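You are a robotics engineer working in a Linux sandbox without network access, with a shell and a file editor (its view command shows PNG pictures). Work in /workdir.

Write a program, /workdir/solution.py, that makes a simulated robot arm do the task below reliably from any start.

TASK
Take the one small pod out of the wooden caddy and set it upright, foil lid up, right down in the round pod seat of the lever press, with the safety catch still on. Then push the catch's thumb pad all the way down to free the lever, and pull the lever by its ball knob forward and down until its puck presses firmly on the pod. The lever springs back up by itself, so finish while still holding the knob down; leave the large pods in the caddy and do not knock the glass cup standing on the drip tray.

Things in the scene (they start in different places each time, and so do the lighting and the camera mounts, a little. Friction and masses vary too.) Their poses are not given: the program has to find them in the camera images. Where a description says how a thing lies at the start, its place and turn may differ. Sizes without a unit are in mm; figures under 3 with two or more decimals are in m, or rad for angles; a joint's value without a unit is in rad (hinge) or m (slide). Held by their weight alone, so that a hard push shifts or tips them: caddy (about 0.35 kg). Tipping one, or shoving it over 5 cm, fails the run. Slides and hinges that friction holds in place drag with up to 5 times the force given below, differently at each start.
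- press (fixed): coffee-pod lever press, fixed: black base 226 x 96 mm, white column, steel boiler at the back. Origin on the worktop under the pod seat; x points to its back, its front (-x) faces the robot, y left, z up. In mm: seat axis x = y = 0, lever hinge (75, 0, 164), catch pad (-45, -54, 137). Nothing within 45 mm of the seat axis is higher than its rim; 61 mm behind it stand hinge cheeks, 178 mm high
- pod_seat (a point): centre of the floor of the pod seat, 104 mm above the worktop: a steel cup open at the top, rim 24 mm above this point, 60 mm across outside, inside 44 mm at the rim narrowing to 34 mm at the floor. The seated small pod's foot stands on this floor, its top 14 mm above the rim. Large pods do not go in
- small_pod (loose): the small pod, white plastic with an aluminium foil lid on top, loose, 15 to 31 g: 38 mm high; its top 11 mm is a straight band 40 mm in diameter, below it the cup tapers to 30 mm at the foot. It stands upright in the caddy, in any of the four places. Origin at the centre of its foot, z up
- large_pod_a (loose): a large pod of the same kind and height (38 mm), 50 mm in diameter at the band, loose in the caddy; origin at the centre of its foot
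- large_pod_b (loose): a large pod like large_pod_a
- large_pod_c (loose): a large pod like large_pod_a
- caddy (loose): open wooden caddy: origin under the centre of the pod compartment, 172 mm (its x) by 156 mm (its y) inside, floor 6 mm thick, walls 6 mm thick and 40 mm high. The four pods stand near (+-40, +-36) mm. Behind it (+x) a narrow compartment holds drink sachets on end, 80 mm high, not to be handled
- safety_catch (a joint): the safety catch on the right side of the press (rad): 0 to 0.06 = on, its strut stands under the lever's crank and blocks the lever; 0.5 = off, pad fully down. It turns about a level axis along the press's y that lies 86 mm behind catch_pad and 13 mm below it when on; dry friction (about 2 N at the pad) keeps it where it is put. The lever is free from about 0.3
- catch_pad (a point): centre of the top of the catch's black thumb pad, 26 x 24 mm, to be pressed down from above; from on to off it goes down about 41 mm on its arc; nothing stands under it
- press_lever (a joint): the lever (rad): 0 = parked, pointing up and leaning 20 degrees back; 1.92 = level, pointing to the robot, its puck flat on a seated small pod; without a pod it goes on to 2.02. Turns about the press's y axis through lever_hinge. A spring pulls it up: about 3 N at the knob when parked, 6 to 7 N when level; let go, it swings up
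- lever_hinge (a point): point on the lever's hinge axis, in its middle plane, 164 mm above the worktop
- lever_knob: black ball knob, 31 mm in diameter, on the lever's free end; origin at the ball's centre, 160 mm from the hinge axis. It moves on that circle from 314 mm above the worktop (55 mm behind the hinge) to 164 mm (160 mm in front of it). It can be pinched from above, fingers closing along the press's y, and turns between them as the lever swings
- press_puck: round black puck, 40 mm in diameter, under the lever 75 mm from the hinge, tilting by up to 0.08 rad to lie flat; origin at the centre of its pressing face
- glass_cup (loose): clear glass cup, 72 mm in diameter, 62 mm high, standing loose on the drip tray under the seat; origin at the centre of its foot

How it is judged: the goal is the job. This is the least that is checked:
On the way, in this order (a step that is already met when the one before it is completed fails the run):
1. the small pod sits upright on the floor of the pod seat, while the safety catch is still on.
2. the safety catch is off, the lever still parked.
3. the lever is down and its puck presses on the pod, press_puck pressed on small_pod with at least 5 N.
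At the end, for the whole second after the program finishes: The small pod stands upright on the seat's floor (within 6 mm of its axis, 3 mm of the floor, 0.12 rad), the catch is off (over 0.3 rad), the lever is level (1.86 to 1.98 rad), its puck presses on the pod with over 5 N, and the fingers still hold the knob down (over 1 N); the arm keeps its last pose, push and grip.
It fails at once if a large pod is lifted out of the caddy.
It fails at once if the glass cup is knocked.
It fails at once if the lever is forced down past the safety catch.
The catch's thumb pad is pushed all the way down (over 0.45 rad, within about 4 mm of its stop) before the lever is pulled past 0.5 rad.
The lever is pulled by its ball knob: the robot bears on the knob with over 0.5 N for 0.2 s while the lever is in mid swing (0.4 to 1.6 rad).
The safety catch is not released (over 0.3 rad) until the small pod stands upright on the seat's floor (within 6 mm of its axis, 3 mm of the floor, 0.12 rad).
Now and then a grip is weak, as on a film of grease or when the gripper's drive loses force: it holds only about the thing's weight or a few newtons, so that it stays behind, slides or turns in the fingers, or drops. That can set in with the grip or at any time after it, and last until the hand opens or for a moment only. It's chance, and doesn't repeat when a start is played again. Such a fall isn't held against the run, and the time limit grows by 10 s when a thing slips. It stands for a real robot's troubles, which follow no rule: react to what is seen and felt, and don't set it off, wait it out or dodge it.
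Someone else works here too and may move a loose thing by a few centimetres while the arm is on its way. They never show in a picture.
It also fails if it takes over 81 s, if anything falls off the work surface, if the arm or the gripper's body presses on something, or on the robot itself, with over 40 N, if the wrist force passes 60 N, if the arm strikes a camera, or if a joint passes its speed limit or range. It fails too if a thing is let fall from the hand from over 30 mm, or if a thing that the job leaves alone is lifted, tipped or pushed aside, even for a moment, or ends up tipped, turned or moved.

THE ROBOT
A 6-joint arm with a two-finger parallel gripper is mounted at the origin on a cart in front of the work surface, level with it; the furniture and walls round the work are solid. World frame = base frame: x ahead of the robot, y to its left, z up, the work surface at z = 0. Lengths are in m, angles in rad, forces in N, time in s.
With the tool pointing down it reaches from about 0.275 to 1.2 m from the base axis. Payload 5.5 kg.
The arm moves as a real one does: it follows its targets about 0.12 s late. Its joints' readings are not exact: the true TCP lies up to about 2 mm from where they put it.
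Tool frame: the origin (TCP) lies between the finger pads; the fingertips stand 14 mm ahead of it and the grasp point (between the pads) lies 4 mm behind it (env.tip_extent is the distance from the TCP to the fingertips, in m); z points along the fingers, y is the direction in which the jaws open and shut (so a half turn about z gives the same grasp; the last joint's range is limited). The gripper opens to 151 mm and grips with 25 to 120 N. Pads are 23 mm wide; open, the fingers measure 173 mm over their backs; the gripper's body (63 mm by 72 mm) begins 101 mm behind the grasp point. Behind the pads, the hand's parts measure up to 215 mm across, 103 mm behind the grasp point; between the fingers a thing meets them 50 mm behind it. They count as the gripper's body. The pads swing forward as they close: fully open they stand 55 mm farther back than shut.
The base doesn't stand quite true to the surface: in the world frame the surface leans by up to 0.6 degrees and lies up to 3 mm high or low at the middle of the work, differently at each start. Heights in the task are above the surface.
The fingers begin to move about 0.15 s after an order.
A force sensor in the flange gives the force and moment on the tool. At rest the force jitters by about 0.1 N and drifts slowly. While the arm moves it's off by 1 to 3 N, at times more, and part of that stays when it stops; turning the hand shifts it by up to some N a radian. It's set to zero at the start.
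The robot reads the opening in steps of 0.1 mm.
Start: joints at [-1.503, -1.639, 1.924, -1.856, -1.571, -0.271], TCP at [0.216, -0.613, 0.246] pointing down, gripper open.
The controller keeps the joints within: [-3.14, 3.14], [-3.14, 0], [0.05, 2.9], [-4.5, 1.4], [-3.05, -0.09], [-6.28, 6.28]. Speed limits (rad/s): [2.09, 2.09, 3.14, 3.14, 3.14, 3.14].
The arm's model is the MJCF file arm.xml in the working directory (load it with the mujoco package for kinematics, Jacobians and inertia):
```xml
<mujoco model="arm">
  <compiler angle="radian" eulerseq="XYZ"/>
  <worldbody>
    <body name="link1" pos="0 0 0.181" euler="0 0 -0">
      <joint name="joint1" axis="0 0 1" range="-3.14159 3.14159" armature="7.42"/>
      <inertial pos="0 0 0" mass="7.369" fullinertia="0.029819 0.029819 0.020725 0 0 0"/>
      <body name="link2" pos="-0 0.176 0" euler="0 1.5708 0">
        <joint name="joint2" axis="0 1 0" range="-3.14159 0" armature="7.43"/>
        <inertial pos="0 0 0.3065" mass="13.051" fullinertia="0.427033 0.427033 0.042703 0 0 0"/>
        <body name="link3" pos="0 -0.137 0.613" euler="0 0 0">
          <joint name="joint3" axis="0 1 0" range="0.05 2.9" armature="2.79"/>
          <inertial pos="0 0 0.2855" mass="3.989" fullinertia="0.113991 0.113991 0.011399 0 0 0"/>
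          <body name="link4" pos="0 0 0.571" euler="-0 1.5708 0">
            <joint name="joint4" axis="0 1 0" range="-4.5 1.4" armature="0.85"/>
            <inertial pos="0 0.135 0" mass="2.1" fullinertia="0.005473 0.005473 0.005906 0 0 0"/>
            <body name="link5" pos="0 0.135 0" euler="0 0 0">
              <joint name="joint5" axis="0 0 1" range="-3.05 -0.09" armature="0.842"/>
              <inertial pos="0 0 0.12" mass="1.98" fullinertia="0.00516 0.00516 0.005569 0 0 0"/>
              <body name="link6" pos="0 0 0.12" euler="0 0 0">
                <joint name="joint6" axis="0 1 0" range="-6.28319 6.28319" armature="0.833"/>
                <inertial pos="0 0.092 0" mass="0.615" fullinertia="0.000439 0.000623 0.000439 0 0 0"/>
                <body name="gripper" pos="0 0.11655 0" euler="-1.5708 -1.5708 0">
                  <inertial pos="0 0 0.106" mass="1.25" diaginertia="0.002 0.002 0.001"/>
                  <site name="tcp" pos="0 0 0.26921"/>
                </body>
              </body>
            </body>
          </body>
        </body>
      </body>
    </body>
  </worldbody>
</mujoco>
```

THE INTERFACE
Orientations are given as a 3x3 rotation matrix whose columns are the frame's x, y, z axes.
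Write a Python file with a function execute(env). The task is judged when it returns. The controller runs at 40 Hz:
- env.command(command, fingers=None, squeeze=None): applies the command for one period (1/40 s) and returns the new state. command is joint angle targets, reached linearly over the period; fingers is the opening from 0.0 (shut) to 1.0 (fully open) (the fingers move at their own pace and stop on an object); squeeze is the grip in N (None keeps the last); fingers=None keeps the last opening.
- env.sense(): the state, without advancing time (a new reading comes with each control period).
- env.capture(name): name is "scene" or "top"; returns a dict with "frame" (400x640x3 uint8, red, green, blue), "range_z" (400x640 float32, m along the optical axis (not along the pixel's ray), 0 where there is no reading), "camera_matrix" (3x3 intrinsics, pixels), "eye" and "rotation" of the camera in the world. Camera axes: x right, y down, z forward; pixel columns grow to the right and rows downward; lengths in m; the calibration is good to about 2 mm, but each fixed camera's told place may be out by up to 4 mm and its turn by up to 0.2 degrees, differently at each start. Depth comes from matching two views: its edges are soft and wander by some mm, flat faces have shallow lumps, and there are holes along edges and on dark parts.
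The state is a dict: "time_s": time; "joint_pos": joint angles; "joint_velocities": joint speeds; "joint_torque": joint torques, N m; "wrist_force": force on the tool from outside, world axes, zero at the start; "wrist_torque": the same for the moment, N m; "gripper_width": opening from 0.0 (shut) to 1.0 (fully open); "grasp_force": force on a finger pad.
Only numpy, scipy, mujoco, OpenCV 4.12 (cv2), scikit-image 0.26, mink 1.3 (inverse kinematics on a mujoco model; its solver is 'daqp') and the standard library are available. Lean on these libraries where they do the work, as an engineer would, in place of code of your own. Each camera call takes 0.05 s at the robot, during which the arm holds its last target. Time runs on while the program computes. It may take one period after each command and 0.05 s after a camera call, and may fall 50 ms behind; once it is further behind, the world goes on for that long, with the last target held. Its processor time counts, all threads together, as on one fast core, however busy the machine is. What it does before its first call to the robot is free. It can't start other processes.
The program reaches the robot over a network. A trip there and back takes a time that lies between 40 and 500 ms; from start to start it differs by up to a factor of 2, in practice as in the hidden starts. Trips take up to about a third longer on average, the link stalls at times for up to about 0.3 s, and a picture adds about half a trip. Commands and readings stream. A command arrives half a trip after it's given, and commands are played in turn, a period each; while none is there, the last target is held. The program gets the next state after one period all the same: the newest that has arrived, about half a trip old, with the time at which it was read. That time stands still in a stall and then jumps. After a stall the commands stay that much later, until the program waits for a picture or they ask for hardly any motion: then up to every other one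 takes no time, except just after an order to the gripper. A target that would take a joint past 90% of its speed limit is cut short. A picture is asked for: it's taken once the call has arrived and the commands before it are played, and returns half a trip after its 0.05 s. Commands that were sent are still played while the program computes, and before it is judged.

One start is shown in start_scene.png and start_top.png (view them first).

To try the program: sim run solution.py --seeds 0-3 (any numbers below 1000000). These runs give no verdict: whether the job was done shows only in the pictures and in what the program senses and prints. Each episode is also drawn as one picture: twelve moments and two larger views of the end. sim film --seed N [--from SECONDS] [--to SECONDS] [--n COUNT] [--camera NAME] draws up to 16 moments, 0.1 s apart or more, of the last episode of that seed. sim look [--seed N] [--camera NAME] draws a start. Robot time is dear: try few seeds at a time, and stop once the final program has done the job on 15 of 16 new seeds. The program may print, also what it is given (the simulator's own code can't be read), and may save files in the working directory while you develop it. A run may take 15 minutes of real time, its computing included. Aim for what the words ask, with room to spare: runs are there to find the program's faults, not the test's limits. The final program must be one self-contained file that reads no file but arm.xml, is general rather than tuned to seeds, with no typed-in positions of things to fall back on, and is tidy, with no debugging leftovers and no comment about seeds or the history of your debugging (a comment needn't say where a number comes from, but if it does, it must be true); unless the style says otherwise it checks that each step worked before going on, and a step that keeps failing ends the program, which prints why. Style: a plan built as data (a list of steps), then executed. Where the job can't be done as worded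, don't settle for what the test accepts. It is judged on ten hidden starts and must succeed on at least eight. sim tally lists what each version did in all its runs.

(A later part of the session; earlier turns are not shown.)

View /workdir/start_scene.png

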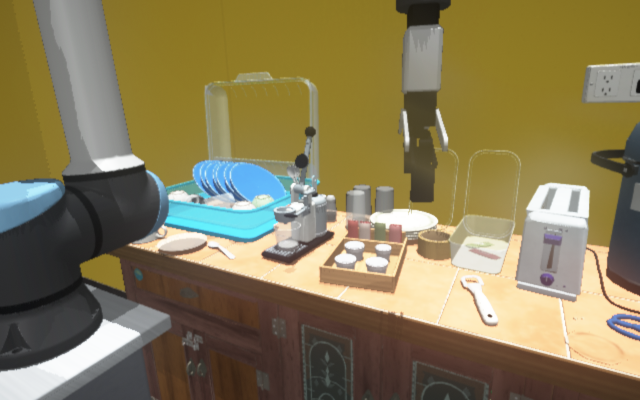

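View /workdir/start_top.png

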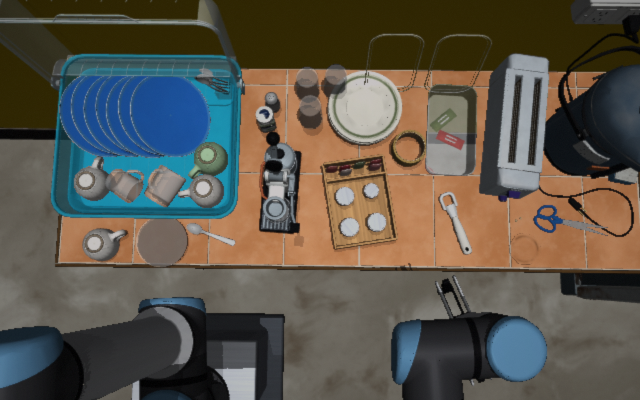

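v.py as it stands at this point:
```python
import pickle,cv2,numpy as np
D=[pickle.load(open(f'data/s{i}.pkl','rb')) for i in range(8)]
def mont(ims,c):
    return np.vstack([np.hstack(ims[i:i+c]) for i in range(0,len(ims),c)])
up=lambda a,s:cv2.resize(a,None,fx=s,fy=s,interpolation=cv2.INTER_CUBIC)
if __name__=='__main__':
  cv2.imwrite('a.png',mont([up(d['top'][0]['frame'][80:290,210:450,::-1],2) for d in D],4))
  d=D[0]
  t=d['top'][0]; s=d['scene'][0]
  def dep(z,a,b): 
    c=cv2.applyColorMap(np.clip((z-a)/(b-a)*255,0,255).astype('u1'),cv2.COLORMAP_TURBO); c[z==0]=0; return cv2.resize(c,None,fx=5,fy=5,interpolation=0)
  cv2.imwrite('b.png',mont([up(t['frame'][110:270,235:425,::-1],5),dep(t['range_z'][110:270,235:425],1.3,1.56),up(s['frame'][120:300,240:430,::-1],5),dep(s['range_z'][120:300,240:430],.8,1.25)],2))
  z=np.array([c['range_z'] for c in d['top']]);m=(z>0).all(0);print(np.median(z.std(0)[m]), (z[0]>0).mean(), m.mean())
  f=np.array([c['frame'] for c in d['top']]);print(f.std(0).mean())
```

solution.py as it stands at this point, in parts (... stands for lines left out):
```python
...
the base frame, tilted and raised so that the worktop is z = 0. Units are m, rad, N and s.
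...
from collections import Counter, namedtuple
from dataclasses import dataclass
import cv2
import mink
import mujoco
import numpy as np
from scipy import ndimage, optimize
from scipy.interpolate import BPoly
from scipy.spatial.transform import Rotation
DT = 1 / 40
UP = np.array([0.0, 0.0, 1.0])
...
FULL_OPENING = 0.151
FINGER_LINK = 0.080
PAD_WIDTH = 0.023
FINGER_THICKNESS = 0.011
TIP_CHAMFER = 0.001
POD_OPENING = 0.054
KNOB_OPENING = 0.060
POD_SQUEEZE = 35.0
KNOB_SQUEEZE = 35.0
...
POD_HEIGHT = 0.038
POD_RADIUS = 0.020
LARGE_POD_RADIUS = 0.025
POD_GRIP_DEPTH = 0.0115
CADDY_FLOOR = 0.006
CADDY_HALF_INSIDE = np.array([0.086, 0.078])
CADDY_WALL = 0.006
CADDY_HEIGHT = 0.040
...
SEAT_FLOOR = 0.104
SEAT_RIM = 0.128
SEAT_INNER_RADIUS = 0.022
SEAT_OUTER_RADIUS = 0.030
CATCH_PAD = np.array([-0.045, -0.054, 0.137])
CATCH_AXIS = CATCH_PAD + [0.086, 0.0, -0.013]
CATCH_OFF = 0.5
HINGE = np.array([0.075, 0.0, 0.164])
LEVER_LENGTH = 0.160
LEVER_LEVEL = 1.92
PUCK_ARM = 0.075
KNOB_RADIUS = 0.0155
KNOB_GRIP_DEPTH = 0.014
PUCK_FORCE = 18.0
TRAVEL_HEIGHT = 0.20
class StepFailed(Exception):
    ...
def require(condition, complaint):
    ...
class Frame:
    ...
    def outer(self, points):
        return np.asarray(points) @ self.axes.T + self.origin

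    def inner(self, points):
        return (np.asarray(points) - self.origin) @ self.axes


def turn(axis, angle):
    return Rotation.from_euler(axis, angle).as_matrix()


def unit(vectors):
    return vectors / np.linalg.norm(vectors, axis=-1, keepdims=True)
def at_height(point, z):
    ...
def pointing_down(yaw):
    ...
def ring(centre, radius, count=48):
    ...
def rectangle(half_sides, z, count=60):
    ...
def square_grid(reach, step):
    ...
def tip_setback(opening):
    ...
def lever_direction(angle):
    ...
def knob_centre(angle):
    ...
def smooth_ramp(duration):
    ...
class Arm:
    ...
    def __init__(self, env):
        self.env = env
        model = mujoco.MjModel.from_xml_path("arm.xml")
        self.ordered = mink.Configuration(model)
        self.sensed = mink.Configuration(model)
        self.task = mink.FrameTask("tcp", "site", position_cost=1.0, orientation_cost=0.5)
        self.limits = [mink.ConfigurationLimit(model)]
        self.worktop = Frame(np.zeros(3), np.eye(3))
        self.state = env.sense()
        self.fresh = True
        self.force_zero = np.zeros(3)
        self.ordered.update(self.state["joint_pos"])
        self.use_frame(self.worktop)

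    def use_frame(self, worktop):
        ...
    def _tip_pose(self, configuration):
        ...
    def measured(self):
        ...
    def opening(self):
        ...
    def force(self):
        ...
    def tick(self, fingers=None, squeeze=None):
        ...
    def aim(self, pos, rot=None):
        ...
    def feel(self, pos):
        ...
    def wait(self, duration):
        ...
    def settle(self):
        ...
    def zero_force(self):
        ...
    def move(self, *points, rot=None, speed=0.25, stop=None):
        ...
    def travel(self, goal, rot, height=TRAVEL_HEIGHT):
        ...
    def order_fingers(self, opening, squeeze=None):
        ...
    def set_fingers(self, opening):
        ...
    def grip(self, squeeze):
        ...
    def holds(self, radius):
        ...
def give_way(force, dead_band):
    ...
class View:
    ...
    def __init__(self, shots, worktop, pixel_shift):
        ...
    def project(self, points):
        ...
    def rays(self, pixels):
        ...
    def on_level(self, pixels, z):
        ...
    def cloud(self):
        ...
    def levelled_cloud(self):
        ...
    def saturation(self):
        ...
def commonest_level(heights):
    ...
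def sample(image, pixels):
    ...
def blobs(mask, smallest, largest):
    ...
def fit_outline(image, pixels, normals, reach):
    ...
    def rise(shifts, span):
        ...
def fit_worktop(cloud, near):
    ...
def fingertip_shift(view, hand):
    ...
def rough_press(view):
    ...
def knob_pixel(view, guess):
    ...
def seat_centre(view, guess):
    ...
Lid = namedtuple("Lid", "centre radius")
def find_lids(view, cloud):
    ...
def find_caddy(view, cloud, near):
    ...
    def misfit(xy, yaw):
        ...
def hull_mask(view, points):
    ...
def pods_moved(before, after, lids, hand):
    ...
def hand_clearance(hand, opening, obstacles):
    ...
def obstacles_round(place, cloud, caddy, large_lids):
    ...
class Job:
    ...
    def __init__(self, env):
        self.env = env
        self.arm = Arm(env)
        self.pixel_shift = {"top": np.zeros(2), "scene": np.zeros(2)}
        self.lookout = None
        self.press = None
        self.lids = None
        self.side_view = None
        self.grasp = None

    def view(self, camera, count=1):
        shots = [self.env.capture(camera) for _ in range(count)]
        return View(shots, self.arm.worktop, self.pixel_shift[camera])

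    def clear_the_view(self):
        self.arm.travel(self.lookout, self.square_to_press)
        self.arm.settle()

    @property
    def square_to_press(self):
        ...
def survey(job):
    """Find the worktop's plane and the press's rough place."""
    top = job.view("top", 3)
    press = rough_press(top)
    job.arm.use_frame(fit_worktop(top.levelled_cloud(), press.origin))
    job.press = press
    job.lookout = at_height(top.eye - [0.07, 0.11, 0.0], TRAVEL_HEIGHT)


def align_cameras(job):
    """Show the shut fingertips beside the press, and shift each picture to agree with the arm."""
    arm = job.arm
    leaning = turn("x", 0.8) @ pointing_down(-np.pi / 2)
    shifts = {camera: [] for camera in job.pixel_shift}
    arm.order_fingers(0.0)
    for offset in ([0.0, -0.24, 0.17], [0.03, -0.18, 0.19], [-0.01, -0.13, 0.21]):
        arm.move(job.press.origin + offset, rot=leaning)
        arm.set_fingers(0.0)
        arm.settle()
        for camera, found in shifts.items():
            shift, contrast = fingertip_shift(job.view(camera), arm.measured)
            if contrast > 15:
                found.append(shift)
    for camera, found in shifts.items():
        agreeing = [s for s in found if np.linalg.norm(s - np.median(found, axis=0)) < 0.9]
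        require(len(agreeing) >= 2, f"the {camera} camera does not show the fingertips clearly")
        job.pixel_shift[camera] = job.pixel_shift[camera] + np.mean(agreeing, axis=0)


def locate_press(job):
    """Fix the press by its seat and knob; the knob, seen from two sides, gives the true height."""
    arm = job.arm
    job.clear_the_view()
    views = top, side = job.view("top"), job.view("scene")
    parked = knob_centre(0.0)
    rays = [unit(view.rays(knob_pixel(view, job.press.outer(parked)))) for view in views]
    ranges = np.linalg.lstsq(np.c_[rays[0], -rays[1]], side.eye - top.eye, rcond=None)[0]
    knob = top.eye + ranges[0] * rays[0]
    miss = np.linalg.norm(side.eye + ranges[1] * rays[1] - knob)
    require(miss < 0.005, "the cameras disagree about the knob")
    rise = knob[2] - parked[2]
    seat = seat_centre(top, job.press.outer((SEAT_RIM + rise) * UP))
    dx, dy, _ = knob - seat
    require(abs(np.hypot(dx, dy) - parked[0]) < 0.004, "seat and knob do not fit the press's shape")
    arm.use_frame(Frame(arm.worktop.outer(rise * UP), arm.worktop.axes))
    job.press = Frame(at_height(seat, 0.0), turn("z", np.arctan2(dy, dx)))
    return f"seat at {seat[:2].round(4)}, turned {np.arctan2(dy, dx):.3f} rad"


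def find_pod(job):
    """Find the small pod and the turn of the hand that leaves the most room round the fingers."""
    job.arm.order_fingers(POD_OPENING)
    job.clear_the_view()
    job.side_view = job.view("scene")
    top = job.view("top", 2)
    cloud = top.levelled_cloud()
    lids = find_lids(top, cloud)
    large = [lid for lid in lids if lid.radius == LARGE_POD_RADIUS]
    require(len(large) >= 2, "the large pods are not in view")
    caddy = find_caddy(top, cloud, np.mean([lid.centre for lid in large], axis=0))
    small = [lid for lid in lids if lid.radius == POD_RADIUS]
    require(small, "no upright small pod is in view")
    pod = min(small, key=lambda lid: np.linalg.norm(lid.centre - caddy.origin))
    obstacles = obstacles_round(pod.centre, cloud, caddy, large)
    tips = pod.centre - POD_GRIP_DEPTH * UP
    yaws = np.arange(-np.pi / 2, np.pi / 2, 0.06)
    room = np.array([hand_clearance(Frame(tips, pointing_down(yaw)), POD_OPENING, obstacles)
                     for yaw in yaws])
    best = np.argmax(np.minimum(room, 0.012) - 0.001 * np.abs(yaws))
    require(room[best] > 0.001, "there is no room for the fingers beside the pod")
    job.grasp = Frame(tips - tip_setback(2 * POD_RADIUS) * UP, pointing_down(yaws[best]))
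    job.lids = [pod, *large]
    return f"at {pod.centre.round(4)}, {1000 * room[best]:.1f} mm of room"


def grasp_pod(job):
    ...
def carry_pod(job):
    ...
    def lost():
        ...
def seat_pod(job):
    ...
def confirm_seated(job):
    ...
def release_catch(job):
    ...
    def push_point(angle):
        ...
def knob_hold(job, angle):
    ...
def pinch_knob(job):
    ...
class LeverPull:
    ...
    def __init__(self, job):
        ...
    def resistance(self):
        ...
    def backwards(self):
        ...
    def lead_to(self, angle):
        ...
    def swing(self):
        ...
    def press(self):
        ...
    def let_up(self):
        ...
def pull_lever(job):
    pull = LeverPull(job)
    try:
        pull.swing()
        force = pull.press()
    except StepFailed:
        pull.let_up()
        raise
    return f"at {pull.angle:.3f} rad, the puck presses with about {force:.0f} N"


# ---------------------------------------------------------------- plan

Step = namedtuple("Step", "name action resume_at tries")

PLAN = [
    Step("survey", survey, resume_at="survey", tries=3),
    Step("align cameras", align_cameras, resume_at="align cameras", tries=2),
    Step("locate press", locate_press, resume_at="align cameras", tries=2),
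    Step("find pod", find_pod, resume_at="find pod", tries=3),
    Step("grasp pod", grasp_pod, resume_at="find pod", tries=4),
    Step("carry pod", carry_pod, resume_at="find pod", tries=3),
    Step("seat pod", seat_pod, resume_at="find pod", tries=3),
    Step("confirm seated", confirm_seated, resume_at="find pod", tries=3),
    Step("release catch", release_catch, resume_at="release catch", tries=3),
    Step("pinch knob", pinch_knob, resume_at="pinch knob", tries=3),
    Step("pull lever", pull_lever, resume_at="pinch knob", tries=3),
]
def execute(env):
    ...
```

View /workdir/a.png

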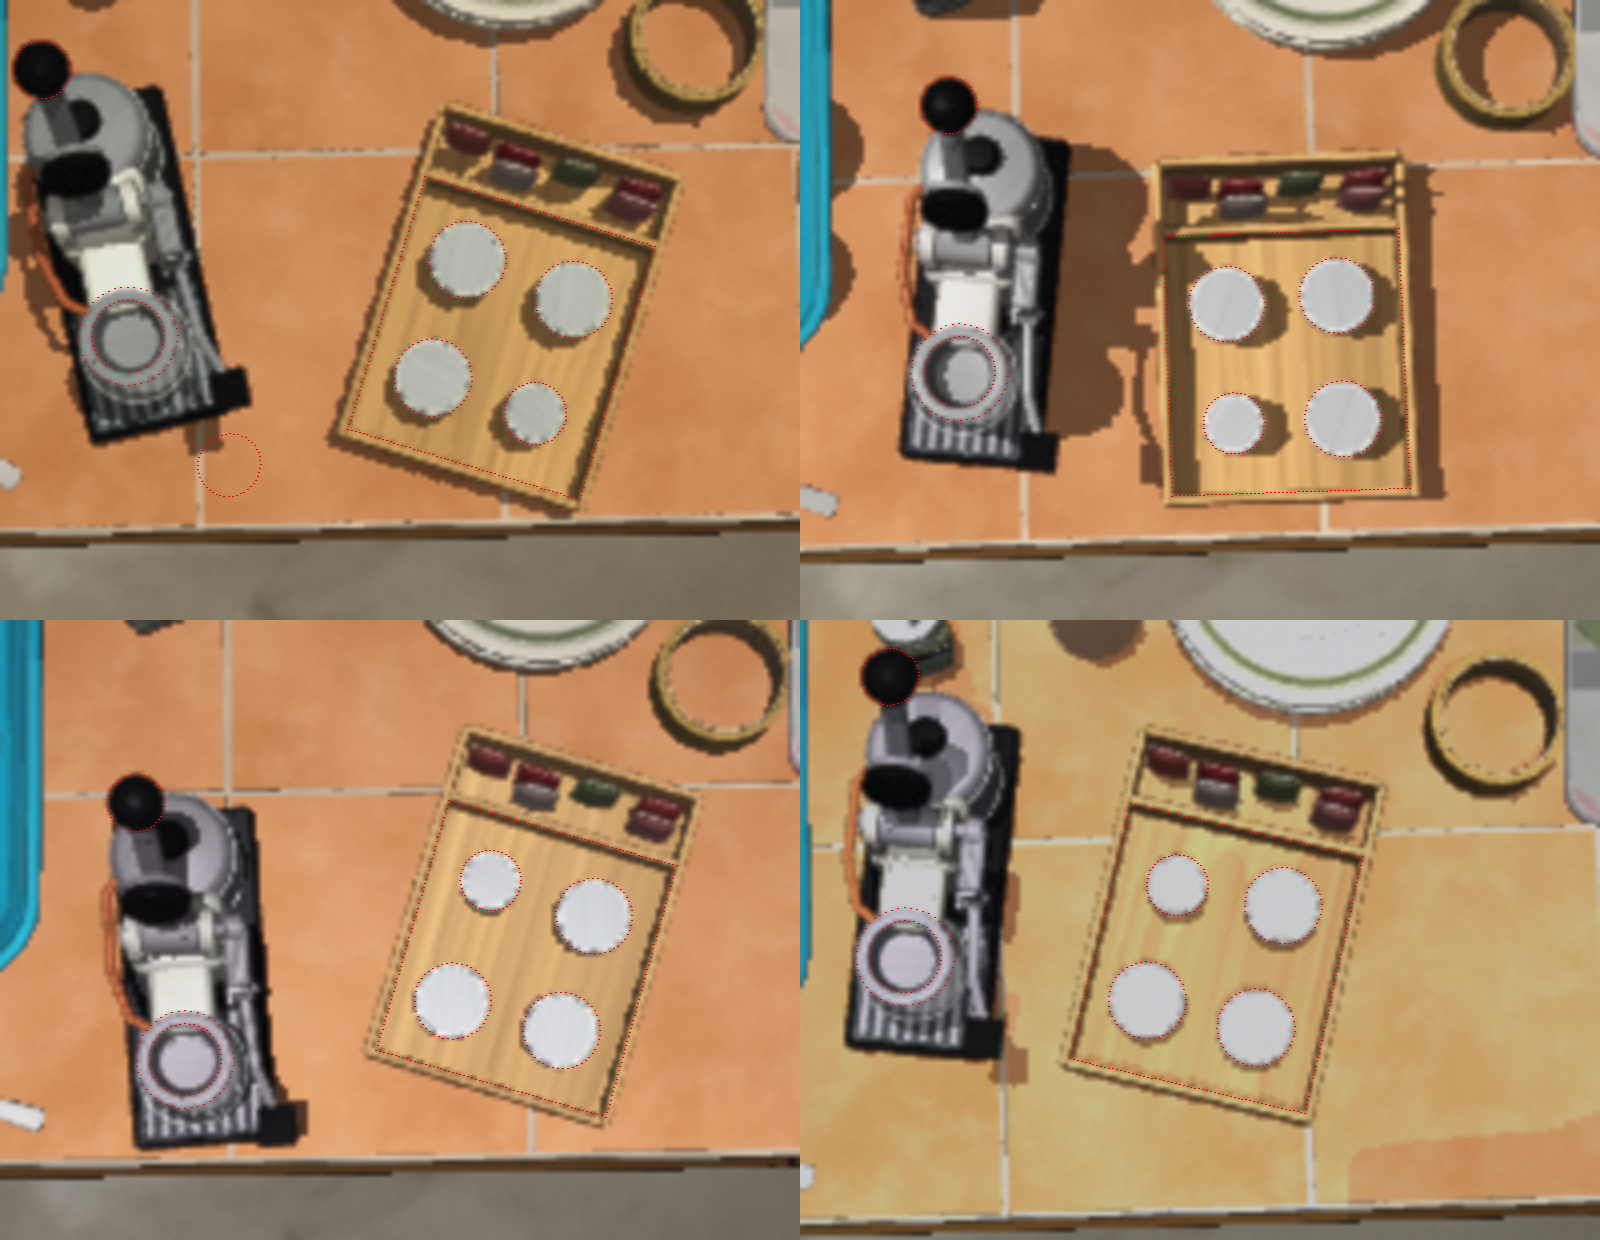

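```bash
cd /workdir; python - <<'E'
s=open('solution.py').read()
s=s.replace("    lids = find_lids(top, cloud)\n","    lids = [lid for lid in find_lids(top, cloud)\n            if np.linalg.norm(lid.centre - job.press.origin) < 0.42]\n")
s=s.replace("small = [lid for lid in lids if lid.radius == POD_RADIUS]","small = [lid for lid in lids if lid.radius == POD_RADIUS\n             and np.linalg.norm(lid.centre - caddy.origin) < 0.3]")
open('solution.py','w').write(s)
E
cat solution.py tail.py > dev.py; sim run dev.py --seeds 0
```

```text
seed 0: ran (14.47 s)
  peaks (forces smoothed over 0.04 s; joint_speed as a share of its limit): {'wrist_N': 2.04, 'joint_speed': 0.49}
  printed:
      0.4 s  survey: done
          fingertip_shift (array([ 0.2, -1.3]), 132)
          fingertip_shift (array([1.9, 0.1]), 102)
          fingertip_shift (array([ 0.25, -1.25]), 123)
          fingertip_shift (array([ 2. , -0.1]), 84)
          fingertip_shift (array([ 0.3 , -1.35]), 134)
          fingertip_shift (array([ 1.9, -0.4]), 96)
      4.1 s  align cameras: done
      6.5 s  locate press: FAILED, the cameras disagree about the knob
          fingertip_shift (array([0.2, 0. ]), 132)
          fingertip_shift (array([0.  , 0.25]), 102)
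          fingertip_shift (array([0.05, 0.05]), 122)
          fingertip_shift (array([0.05, 0.05]), 84)
          fingertip_shift (array([ 0.05, -0.05]), 134)
          fingertip_shift (array([-0.05, -0.25]), 97)
     10.8 s  align cameras: done
     13.1 s  locate press: FAILED, the cameras disagree about the knob
    Giving up: 'locate press' failed 2 times.
    data/r_407644.pkl [0.     0.     0.0021] [-5.0e-04 -5.1e-03  1.0e+00]
seed 0 drawn, picture: /workdir/pics/film_10_0.png
1 run
```

```bash
cd /workdir; cat > o2.py <<'E'
from v import *
from solution import *
r=pickle.load(open('data/r_407644.pkl','rb')); w=Frame(*r['wt']); p=Frame(*r['press'])
S=[(n,c) for s,n,c in r['shots'] if s=='locate press'][:2]; ims=[]
for n,c in S:
    v=View([c],w,r['ps'][n]); g=p.outer(knob_centre(0)); print(v.project(g),knob_pixel(v,g)); ims.append(c['frame'][...,::-1])
cv2.imwrite('a.png',up(mont(ims,2),1.5))
E
python o2.py
```

View /workdir/a.png

```text
[269.30213096 162.0297186 ] [267.40213096 162.9797186 ]
[285.80920358 137.80767363] [294.40920358 140.85767363]
```

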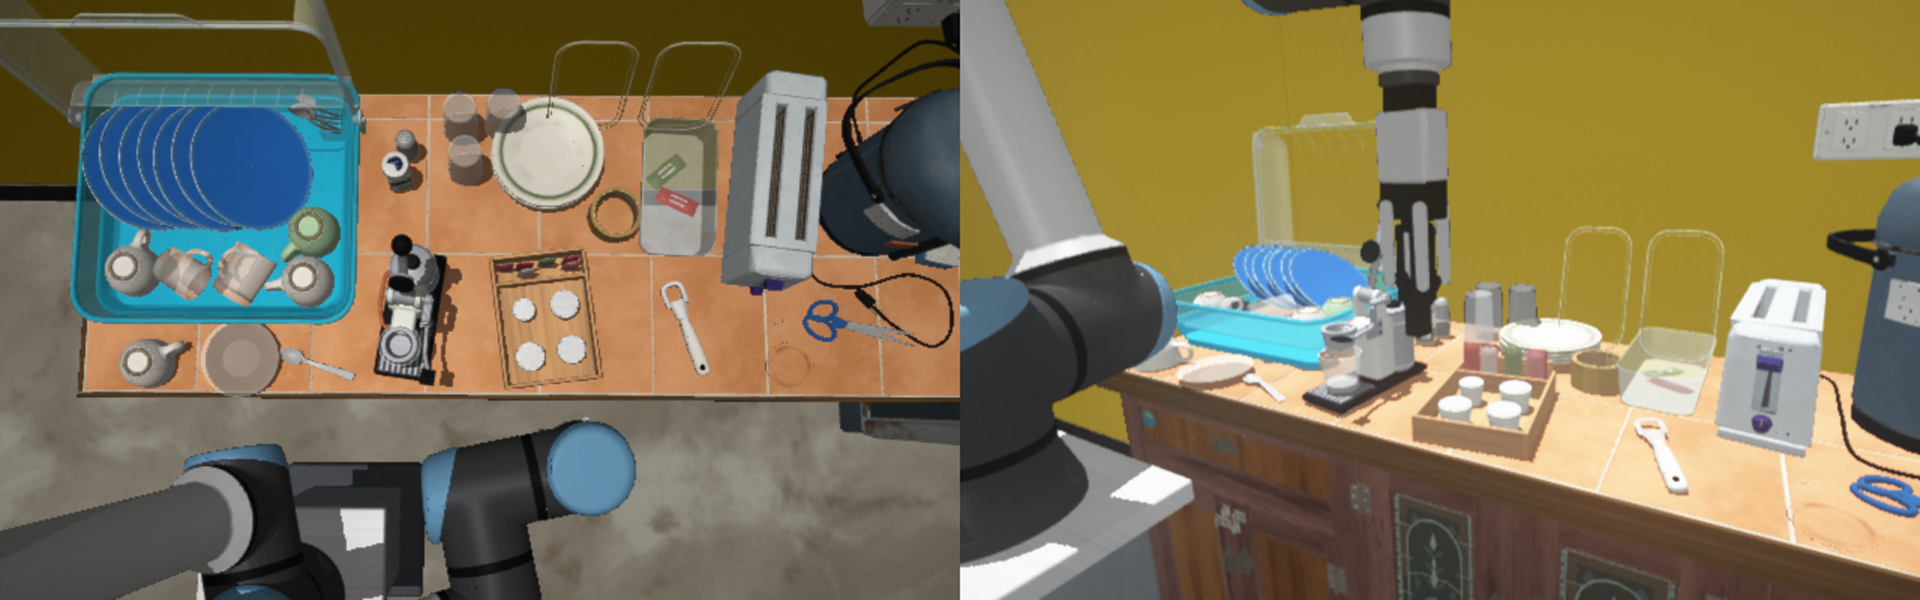

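```bash
cd /workdir; python - <<'E'
s=open('solution.py').read()
s=s.replace('''        self.lookout = None
''','''        self.home = self.arm.measured
        self.first_shots = {}
        self.lookout = None
''')
s=s.replace('''    def view(self, camera, count=1):
        shots = [self.env.capture(camera) for _ in range(count)]
        return View(shots, self.arm.worktop, self.pixel_shift[camera])
''','''    def shoot(self, camera, count):
        return [self.env.capture(camera) for _ in range(count)]

    def view(self, camera, count=1):
        return View(self.shoot(camera, count), self.arm.worktop, self.pixel_shift[camera])

    def first_view(self, camera):
        return View(self.first_shots[camera], self.arm.worktop, self.pixel_shift[camera])
''')
s=s.replace('''    top = job.view("top", 3)
    press = rough_press(top)
    job.arm.use_frame(fit_worktop(top.levelled_cloud(), press.origin))
    job.press = press
''','''    arm = job.arm
    arm.use_frame(BASE)
    arm.move(job.home.origin, rot=job.home.axes)
    job.first_shots = {"top": job.shoot("top", 3), "scene": job.shoot("scene", 1)}
    top = job.first_view("top")
    arm.use_frame(fit_worktop(top.levelled_cloud(), rough_press(top).origin))
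    job.press = rough_press(job.first_view("top"))
''')
s=s.replace('''    job.clear_the_view()
    views = top, side = job.view("top"), job.view("scene")''','''    views = top, side = job.first_view("top"), job.first_view("scene")''')
s=s.replace('''def turn(axis''','''BASE = Frame(np.zeros(3), np.eye(3))


def turn(axis''')
s=s.replace("        self.worktop = Frame(np.zeros(3), np.eye(3))\n","").replace("self.use_frame(self.worktop)","self.use_frame(BASE)")
s=s.replace('locate_press, resume_at="align cameras"','locate_press, resume_at="survey"')
open('solution.py','w').write(s)
E
cat solution.py tail.py > dev.py; sim run dev.py --seeds 0
cat > lg.py <<'E'
import pickle,sys,numpy as np
r=pickle.load(open(sys.argv[1],'rb')); k=int(sys.argv[2]); np.set_printoptions(suppress=True,linewidth=200)
for n in sys.argv[3:]:
  print(n)
  for l in [l for l in r['log'] if l[0].startswith(n)][::k]:
    a=np.array(l[1:]); print('%.2f'%a[0],(a[1:4]*1e3).round(1),((a[4:7]-a[1:4])*1e3).round(1),a[7:10].round(1),round(a[10]*1e3,1),round(a[11]))
E
python lg.py data/r_407644.pkl 4 seat rel pull
```

```text
seed 0: ran (33.09 s, 0.12 s of it while the program computed)
  peaks (forces smoothed over 0.04 s; joint_speed as a share of its limit): {'wrist_N': 23.94, 'joint_speed': 0.55}
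  printed:
      0.6 s  survey: done
          fingertip_shift (array([ 0.2 , -1.25]), 137)
          fingertip_shift (array([ 2.  , -0.05]), 105)
          fingertip_shift (array([ 0.35, -1.35]), 126)
          fingertip_shift (array([ 1.95, -0.2 ]), 84)
          fingertip_shift (array([ 0.  , -1.35]), 135)
          fingertip_shift (array([ 1.8 , -0.55]), 95)
      4.4 s  align cameras: done
      4.4 s  locate press: seat at [ 0.4268 -0.19  ], turned -0.144 rad
      6.9 s  find pod: at [ 0.4927 -0.3966  0.044 ], 9.2 mm of room
     10.5 s  grasp pod: the fingers closed to 37.2 mm
     12.4 s  carry pod: done
     15.5 s  seat pod: touched down +0.7 mm from the expected height
     17.9 s  confirm seated: the seat's content tops out +0.4 mm from a seated pod's lid
     23.8 s  release catch: stopped -1.1 mm from the expected stop with 16.3 N, dragged with 7.7 N
     27.3 s  pinch knob: FAILED, the fingers closed to 26.7 mm
     29.4 s  pinch knob: FAILED, the fingers closed to 26.7 mm
     31.7 s  pinch knob: FAILED, the fingers closed to 26.7 mm
    Giving up: 'pinch knob' failed 3 times.
    data/r_407644.pkl [-0.     -0.      0.0056] [-5.0e-04 -5.5e-03  1.0e+00]
seed 0 drawn, picture: /workdir/pics/film_11_0.png
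1 run
seat
12.38 [ 426.8 -190.   179.9] [ 2.9 -8.6  1. ] [-0.9 11.9 -1. ] 37.2 36
12.48 [ 426.8 -190.   172.5] [ 0.6 -1.6  7.7] [ 1.  10.7  0.2] 37.2 36
12.58 [ 426.8 -190.   162.8] [ 0.3 -0.4 14.5] [ 1.4 10.2  1.2] 37.2 36
12.68 [ 426.8 -190.   162. ] [ 0.1 -0.1  6.5] [ 0.3  9.1 -1.2] 37.2 36
12.78 [ 426.8 -190.   162. ] [-0.2  0.2  1.1] [ 0.8 10.3 -0.7] 37.2 36
12.88 [ 426.8 -190.   162. ] [-0.1  0.1  0.1] [1.1 9.9 0. ] 37.2 36
12.98 [ 426.8 -190.   162. ] [-0.  0. -0.] [1.1 9.7 0.2] 37.2 36
13.08 [ 426.8 -190.   162. ] [-0.  0. -0.] [1.2 9.7 0.2] 37.2 36
13.18 [ 426.8 -190.   159.5] [-0.   0.   2.5] [-0.1  0.2  0.2] 37.2 36
13.28 [ 426.8 -190.   157. ] [ 0.1 -0.   3.8] [-0.5 -0.7 -0.3] 37.2 36
13.38 [ 426.8 -190.   154.5] [ 0. -0.  4.] [-0.7 -0.1 -0.4] 37.2 36
13.48 [ 426.8 -190.   152. ] [ 0.  -0.   4.1] [-1.6  0.5 -0.2] 37.2 36
13.58 [ 426.8 -190.   149.5] [-0.   0.   4.1] [-0.6 -0.  -0.2] 37.2 36
13.68 [ 426.8 -190.   147. ] [-0.   0.   4.1] [-0.3 -0.2 -0.2] 37.2 36
13.78 [ 426.8 -190.   144.5] [-0.   0.   4.1] [-0.2  0.1 -0.1] 37.2 36
13.88 [ 426.8 -190.   142. ] [-0.   0.   4.1] [-0.8  0.3 -0.1] 37.2 36
13.98 [ 426.8 -190.   139.5] [-0.   0.   4.1] [-1.3  0.4  0.7] 37.2 36
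14.08 [ 426.8 -190.   137.2] [-0.   0.   3.8] [-0.9  0.4  0.3] 37.2 36
14.18 [ 426.8 -190.   135.4] [-0.   0.   3.2] [-0.6  0.1  0.1] 37.2 36
14.28 [ 426.8 -190.   133.9] [-0.   0.   2.6] [-1.1  0.1 -0.1] 37.2 36
14.38 [ 426.8 -190.   132.7] [-0.1  0.   2.1] [-1.6 -0.3  0.1] 37.2 36
14.48 [ 426.8 -190.   131.8] [-0.1  0.1  1.7] [-2.2 -0.   0.5] 37.2 36
14.58 [ 426.8 -190.   131. ] [-0.2  0.1  1.3] [-2.8  0.2  0.1] 37.2 36
14.68 [ 426.8 -190.   130.3] [-0.2  0.1  1. ] [-3.6  0.4  0.3] 37.2 36
14.78 [ 426.8 -190.   129.8] [-0.2  0.1  0.8] [-4.   0.5  0.7] 37.2 36
14.88 [ 426.7 -190.   129.3] [-0.3  0.1  0.7] [-4.2  0.1  0.6] 37.2 36
14.98 [ 426.7 -190.   128.8] [-0.3  0.1  0.7] [-4.7  0.5  0.9] 37.2 36
15.08 [ 426.6 -190.   128.3] [-0.3  0.1  0.6] [-5.   0.6  1.2] 37.2 36
15.18 [ 426.6 -190.   128.6] [-0.3  0.   0. ] [-8.9  3.4 10.4] 37.2 37
15.28 [ 426.6 -190.   128.7] [-0.3 -0.1 -0.1] [-8.9  3.3 10.4] 37.2 37
15.38 [ 426.6 -190.   128.7] [-0.3 -0.  -0. ] [-6.6  0.6  4.3] 37.2 36
15.48 [ 426.6 -190.   128.7] [-0.1  0.  -0. ] [-1.1 -0.2  0.3] 46.2 0
rel
17.88 [ 270.8 -434.7  200. ] [ 0.  0. -0.] [-1.  -0.7 -1.2] 54.1 0
17.98 [ 271.7 -432.7  200. ] [-0.9 -2.   0. ] [-1.1 -0.5 -1. ] 54.1 0
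18.07 [ 277.  -421.6  200. ] [ -5.9 -12.4   0. ] [-1.2 -1.  -0.9] 52.6 0
18.18 [ 288.  -398.3  200. ] [-14.2 -30.   -0. ] [-1.7 -2.6 -1.4] 37.0 0
18.27 [ 303.9 -364.8  200. ] [-22.4 -47.5  -0.1] [-1.2 -2.7 -0.5] 21.0 0
18.38 [ 322.2 -326.4  200. ] [-27.6 -59.    0. ] [-0.5 -0.8  1.3] 4.9 0
18.48 [ 339.6 -289.7  200. ] [-28.2 -60.8   0.1] [-0.5 -0.5 -1.3] 0.0 0
18.57 [ 353.4 -260.8  200. ] [-24.1 -52.3   0.1] [-1.1  0.9  0.5] 0.0 0
18.68 [ 361.5 -243.6  200. ] [-16.5 -36.2   0.1] [ 0.9  1.7 -0.2] -0.0 0
18.77 [ 364.3 -237.8  200. ] [ -8.  -17.6   0.1] [0.9 2.  0.4] -0.0 0
18.88 [ 364.4 -237.5  199.5] [-2.2 -4.9  0.6] [ 0.4  1.6 -0.5] -0.0 0
18.98 [ 364.4 -237.5  189.8] [-0.3 -0.9 10.1] [-0.5 -0.3 -0.1] -0.0 0
19.07 [ 364.4 -237.5  169.8] [ 0.2 -0.4 26.1] [-0.8 -0.7  1.5] 0.0 0
19.18 [ 364.4 -237.5  151.5] [ 0.3 -0.5 30.5] [-1.5  0.8  1.5] 0.0 0
19.27 [ 364.4 -237.5  145.1] [ 0.1 -0.2 17.8] [-1.3 -0.1 -1.6] 0.0 0
19.38 [ 364.4 -237.5  145. ] [-0.2  0.3  4.6] [-1.2 -0.4 -3.2] -0.0 0
19.48 [ 364.4 -237.5  145. ] [-0.2  0.3  0.6] [-0.4  0.1 -0.7] 0.0 0
19.57 [ 364.4 -237.5  145. ] [-0.1  0.1  0.1] [0.2 0.5 0.1] 0.0 0
19.68 [ 364.4 -237.5  145. ] [-0.  0.  0.] [0.  0.4 0.2] -0.0 0
19.77 [ 365.8 -237.7  144.3] [-1.4  0.2  0.7] [-0.2 -0.   0.1] 0.0 0
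19.88 [ 365.4 -237.7  142.6] [-0.7  0.1  2.3] [-0.7 -0.2  0.1] -0.0 0
19.98 [ 365.1 -237.6  140.9] [ 0.3 -0.1  2.8] [-0.3 -0.5  0.3] 0.0 0
20.07 [ 364.7 -237.6  139.1] [ 0.5 -0.1  2.8] [-0.1  0.3 -0.1] 0.0 0
20.18 [ 364.5 -237.5  137.4] [ 0.5 -0.1  2.8] [-0.2 -0.2  0.4] -0.0 0
20.27 [ 364.2 -237.5  135.7] [ 0.4 -0.1  2.8] [-0.4 -0.9 -0.6] 0.0 0
20.38 [ 364.  -237.5  134. ] [ 0.4 -0.1  2.8] [-0.5 -1.1 -0.3] 0.0 0
20.48 [ 363.8 -237.4  132.3] [ 0.4 -0.1  2.9] [-0.8  0.1  7.6] 0.0 4
20.57 [ 363.6 -237.4  130.3] [ 0.4 -0.3  3.5] [-1.9  1.5  7.7] 0.0 4
20.68 [ 363.5 -237.4  127.8] [ 0.4 -0.3  4.2] [-2.   1.7  7.2] 0.0 4
20.77 [ 363.4 -237.4  124.9] [ 0.3 -0.3  4.9] [-3.   1.8  8. ] 0.0 4
20.88 [ 363.4 -237.4  121.8] [ 0.2 -0.3  5.3] [-3.   1.4  7.8] 0.0 4
20.98 [ 363.6 -237.4  118.8] [-0.  -0.2  5.4] [-3.1  1.6  7.2] 0.0 4
21.07 [ 363.8 -237.4  115.8] [-0.2 -0.2  5.4] [-3.2  1.6  7.5] 0.0 4
21.18 [ 364.1 -237.5  112.7] [-0.4 -0.1  5.3] [-4.3  1.8  7.8] 0.0 4
21.27 [ 364.6 -237.5  109.7] [-0.7 -0.1  5.2] [-4.7  2.6  7.9] 0.0 4
21.38 [ 365.1 -237.6  106.7] [-0.8 -0.1  5.2] [-5.3  2.5  8.8] 0.0 4
21.48 [ 365.8 -237.7  103.8] [-1.  -0.   5.2] [-5.5  2.5  7.9] 0.0 4
21.57 [ 366.4 -237.8  101.3] [-1.1 -0.   4.6] [-5.1  2.6  7.2] 0.0 4
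21.68 [ 366.9 -237.9   99.7] [-0.9 -0.1  3.5] [-5.2  2.1  6.9] 0.0 4
21.77 [ 367.2 -237.9   98.5] [-0.7 -0.1  2.5] [-4.8  2.5  7.3] 0.0 4
21.88 [ 367.4 -238.    97.8] [-0.6 -0.1  1.8] [-5.3  1.7  7.5] 0.0 4
21.98 [ 367.6 -238.    97.2] [-0.4 -0.1  1.3] [-5.5  2.1  7.9] 0.0 4
22.07 [ 367.8 -238.    96.7] [-0.4 -0.1  1.1] [-5.5  2.   7.9] 0.0 4
22.18 [ 367.9 -238.    96.2] [-0.4 -0.1  1.1] [-5.6  1.9  7.7] 0.0 4
22.27 [ 368.1 -238.1   95.7] [-0.4 -0.1  1.1] [-5.7  2.1  7.4] 0.0 4
22.38 [ 368.3 -238.1   95.2] [-0.4 -0.1  1.1] [-5.3  2.5  7.6] 0.0 4
22.48 [ 368.4 -238.1   94.8] [-0.4 -0.1  1.1] [-5.1  2.2  7.5] 0.0 4
22.57 [ 368.6 -238.1   94.3] [-0.4 -0.1  1.1] [-5.5  2.2  7.6] 0.0 4
22.68 [ 368.8 -238.2   93.8] [-0.4 -0.1  1.1] [-5.5  1.5  7.2] 0.0 4
22.77 [ 369.  -238.2   93.3] [-0.4 -0.1  1. ] [-5.2  1.8  7. ] 0.0 4
22.88 [ 369.2 -238.2   92.8] [-0.4 -0.1  1. ] [-5.5  2.6  7.6] 0.0 4
22.98 [ 369.3 -238.2   92.3] [-0.4 -0.2  1.1] [-7.8  3.4 12. ] 0.0 7
23.07 [ 369.5 -238.3   91.8] [-0.5 -0.3  1.2] [-10.    3.9  16.3] 0.0 9
23.18 [ 369.4 -238.2   94.6] [-0.2 -0.4 -1.9] [-12.6   5.6  19.8] 0.0 11
23.27 [ 368.7 -238.1  108.9] [  0.4  -0.3 -15.7] [-5.3  1.5  2. ] 0.0 2
23.38 [ 367.5 -238.   134.7] [  1.3   0.1 -34.5] [-0.5 -0.2 -2.9] 0.0 0
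23.48 [ 366.1 -237.8  164.3] [  1.9   0.  -45.5] [-0.4 -0.9 -2.8] -0.0 0
23.57 [ 365.  -237.6  187.7] [  2.   -0.4 -42. ] [ 0.5 -0.9 -1.2] 0.0 0
23.68 [ 364.4 -237.5  198.8] [  1.5  -0.6 -26. ] [-3.2 -0.3  0.8] 0.0 0
pull
```

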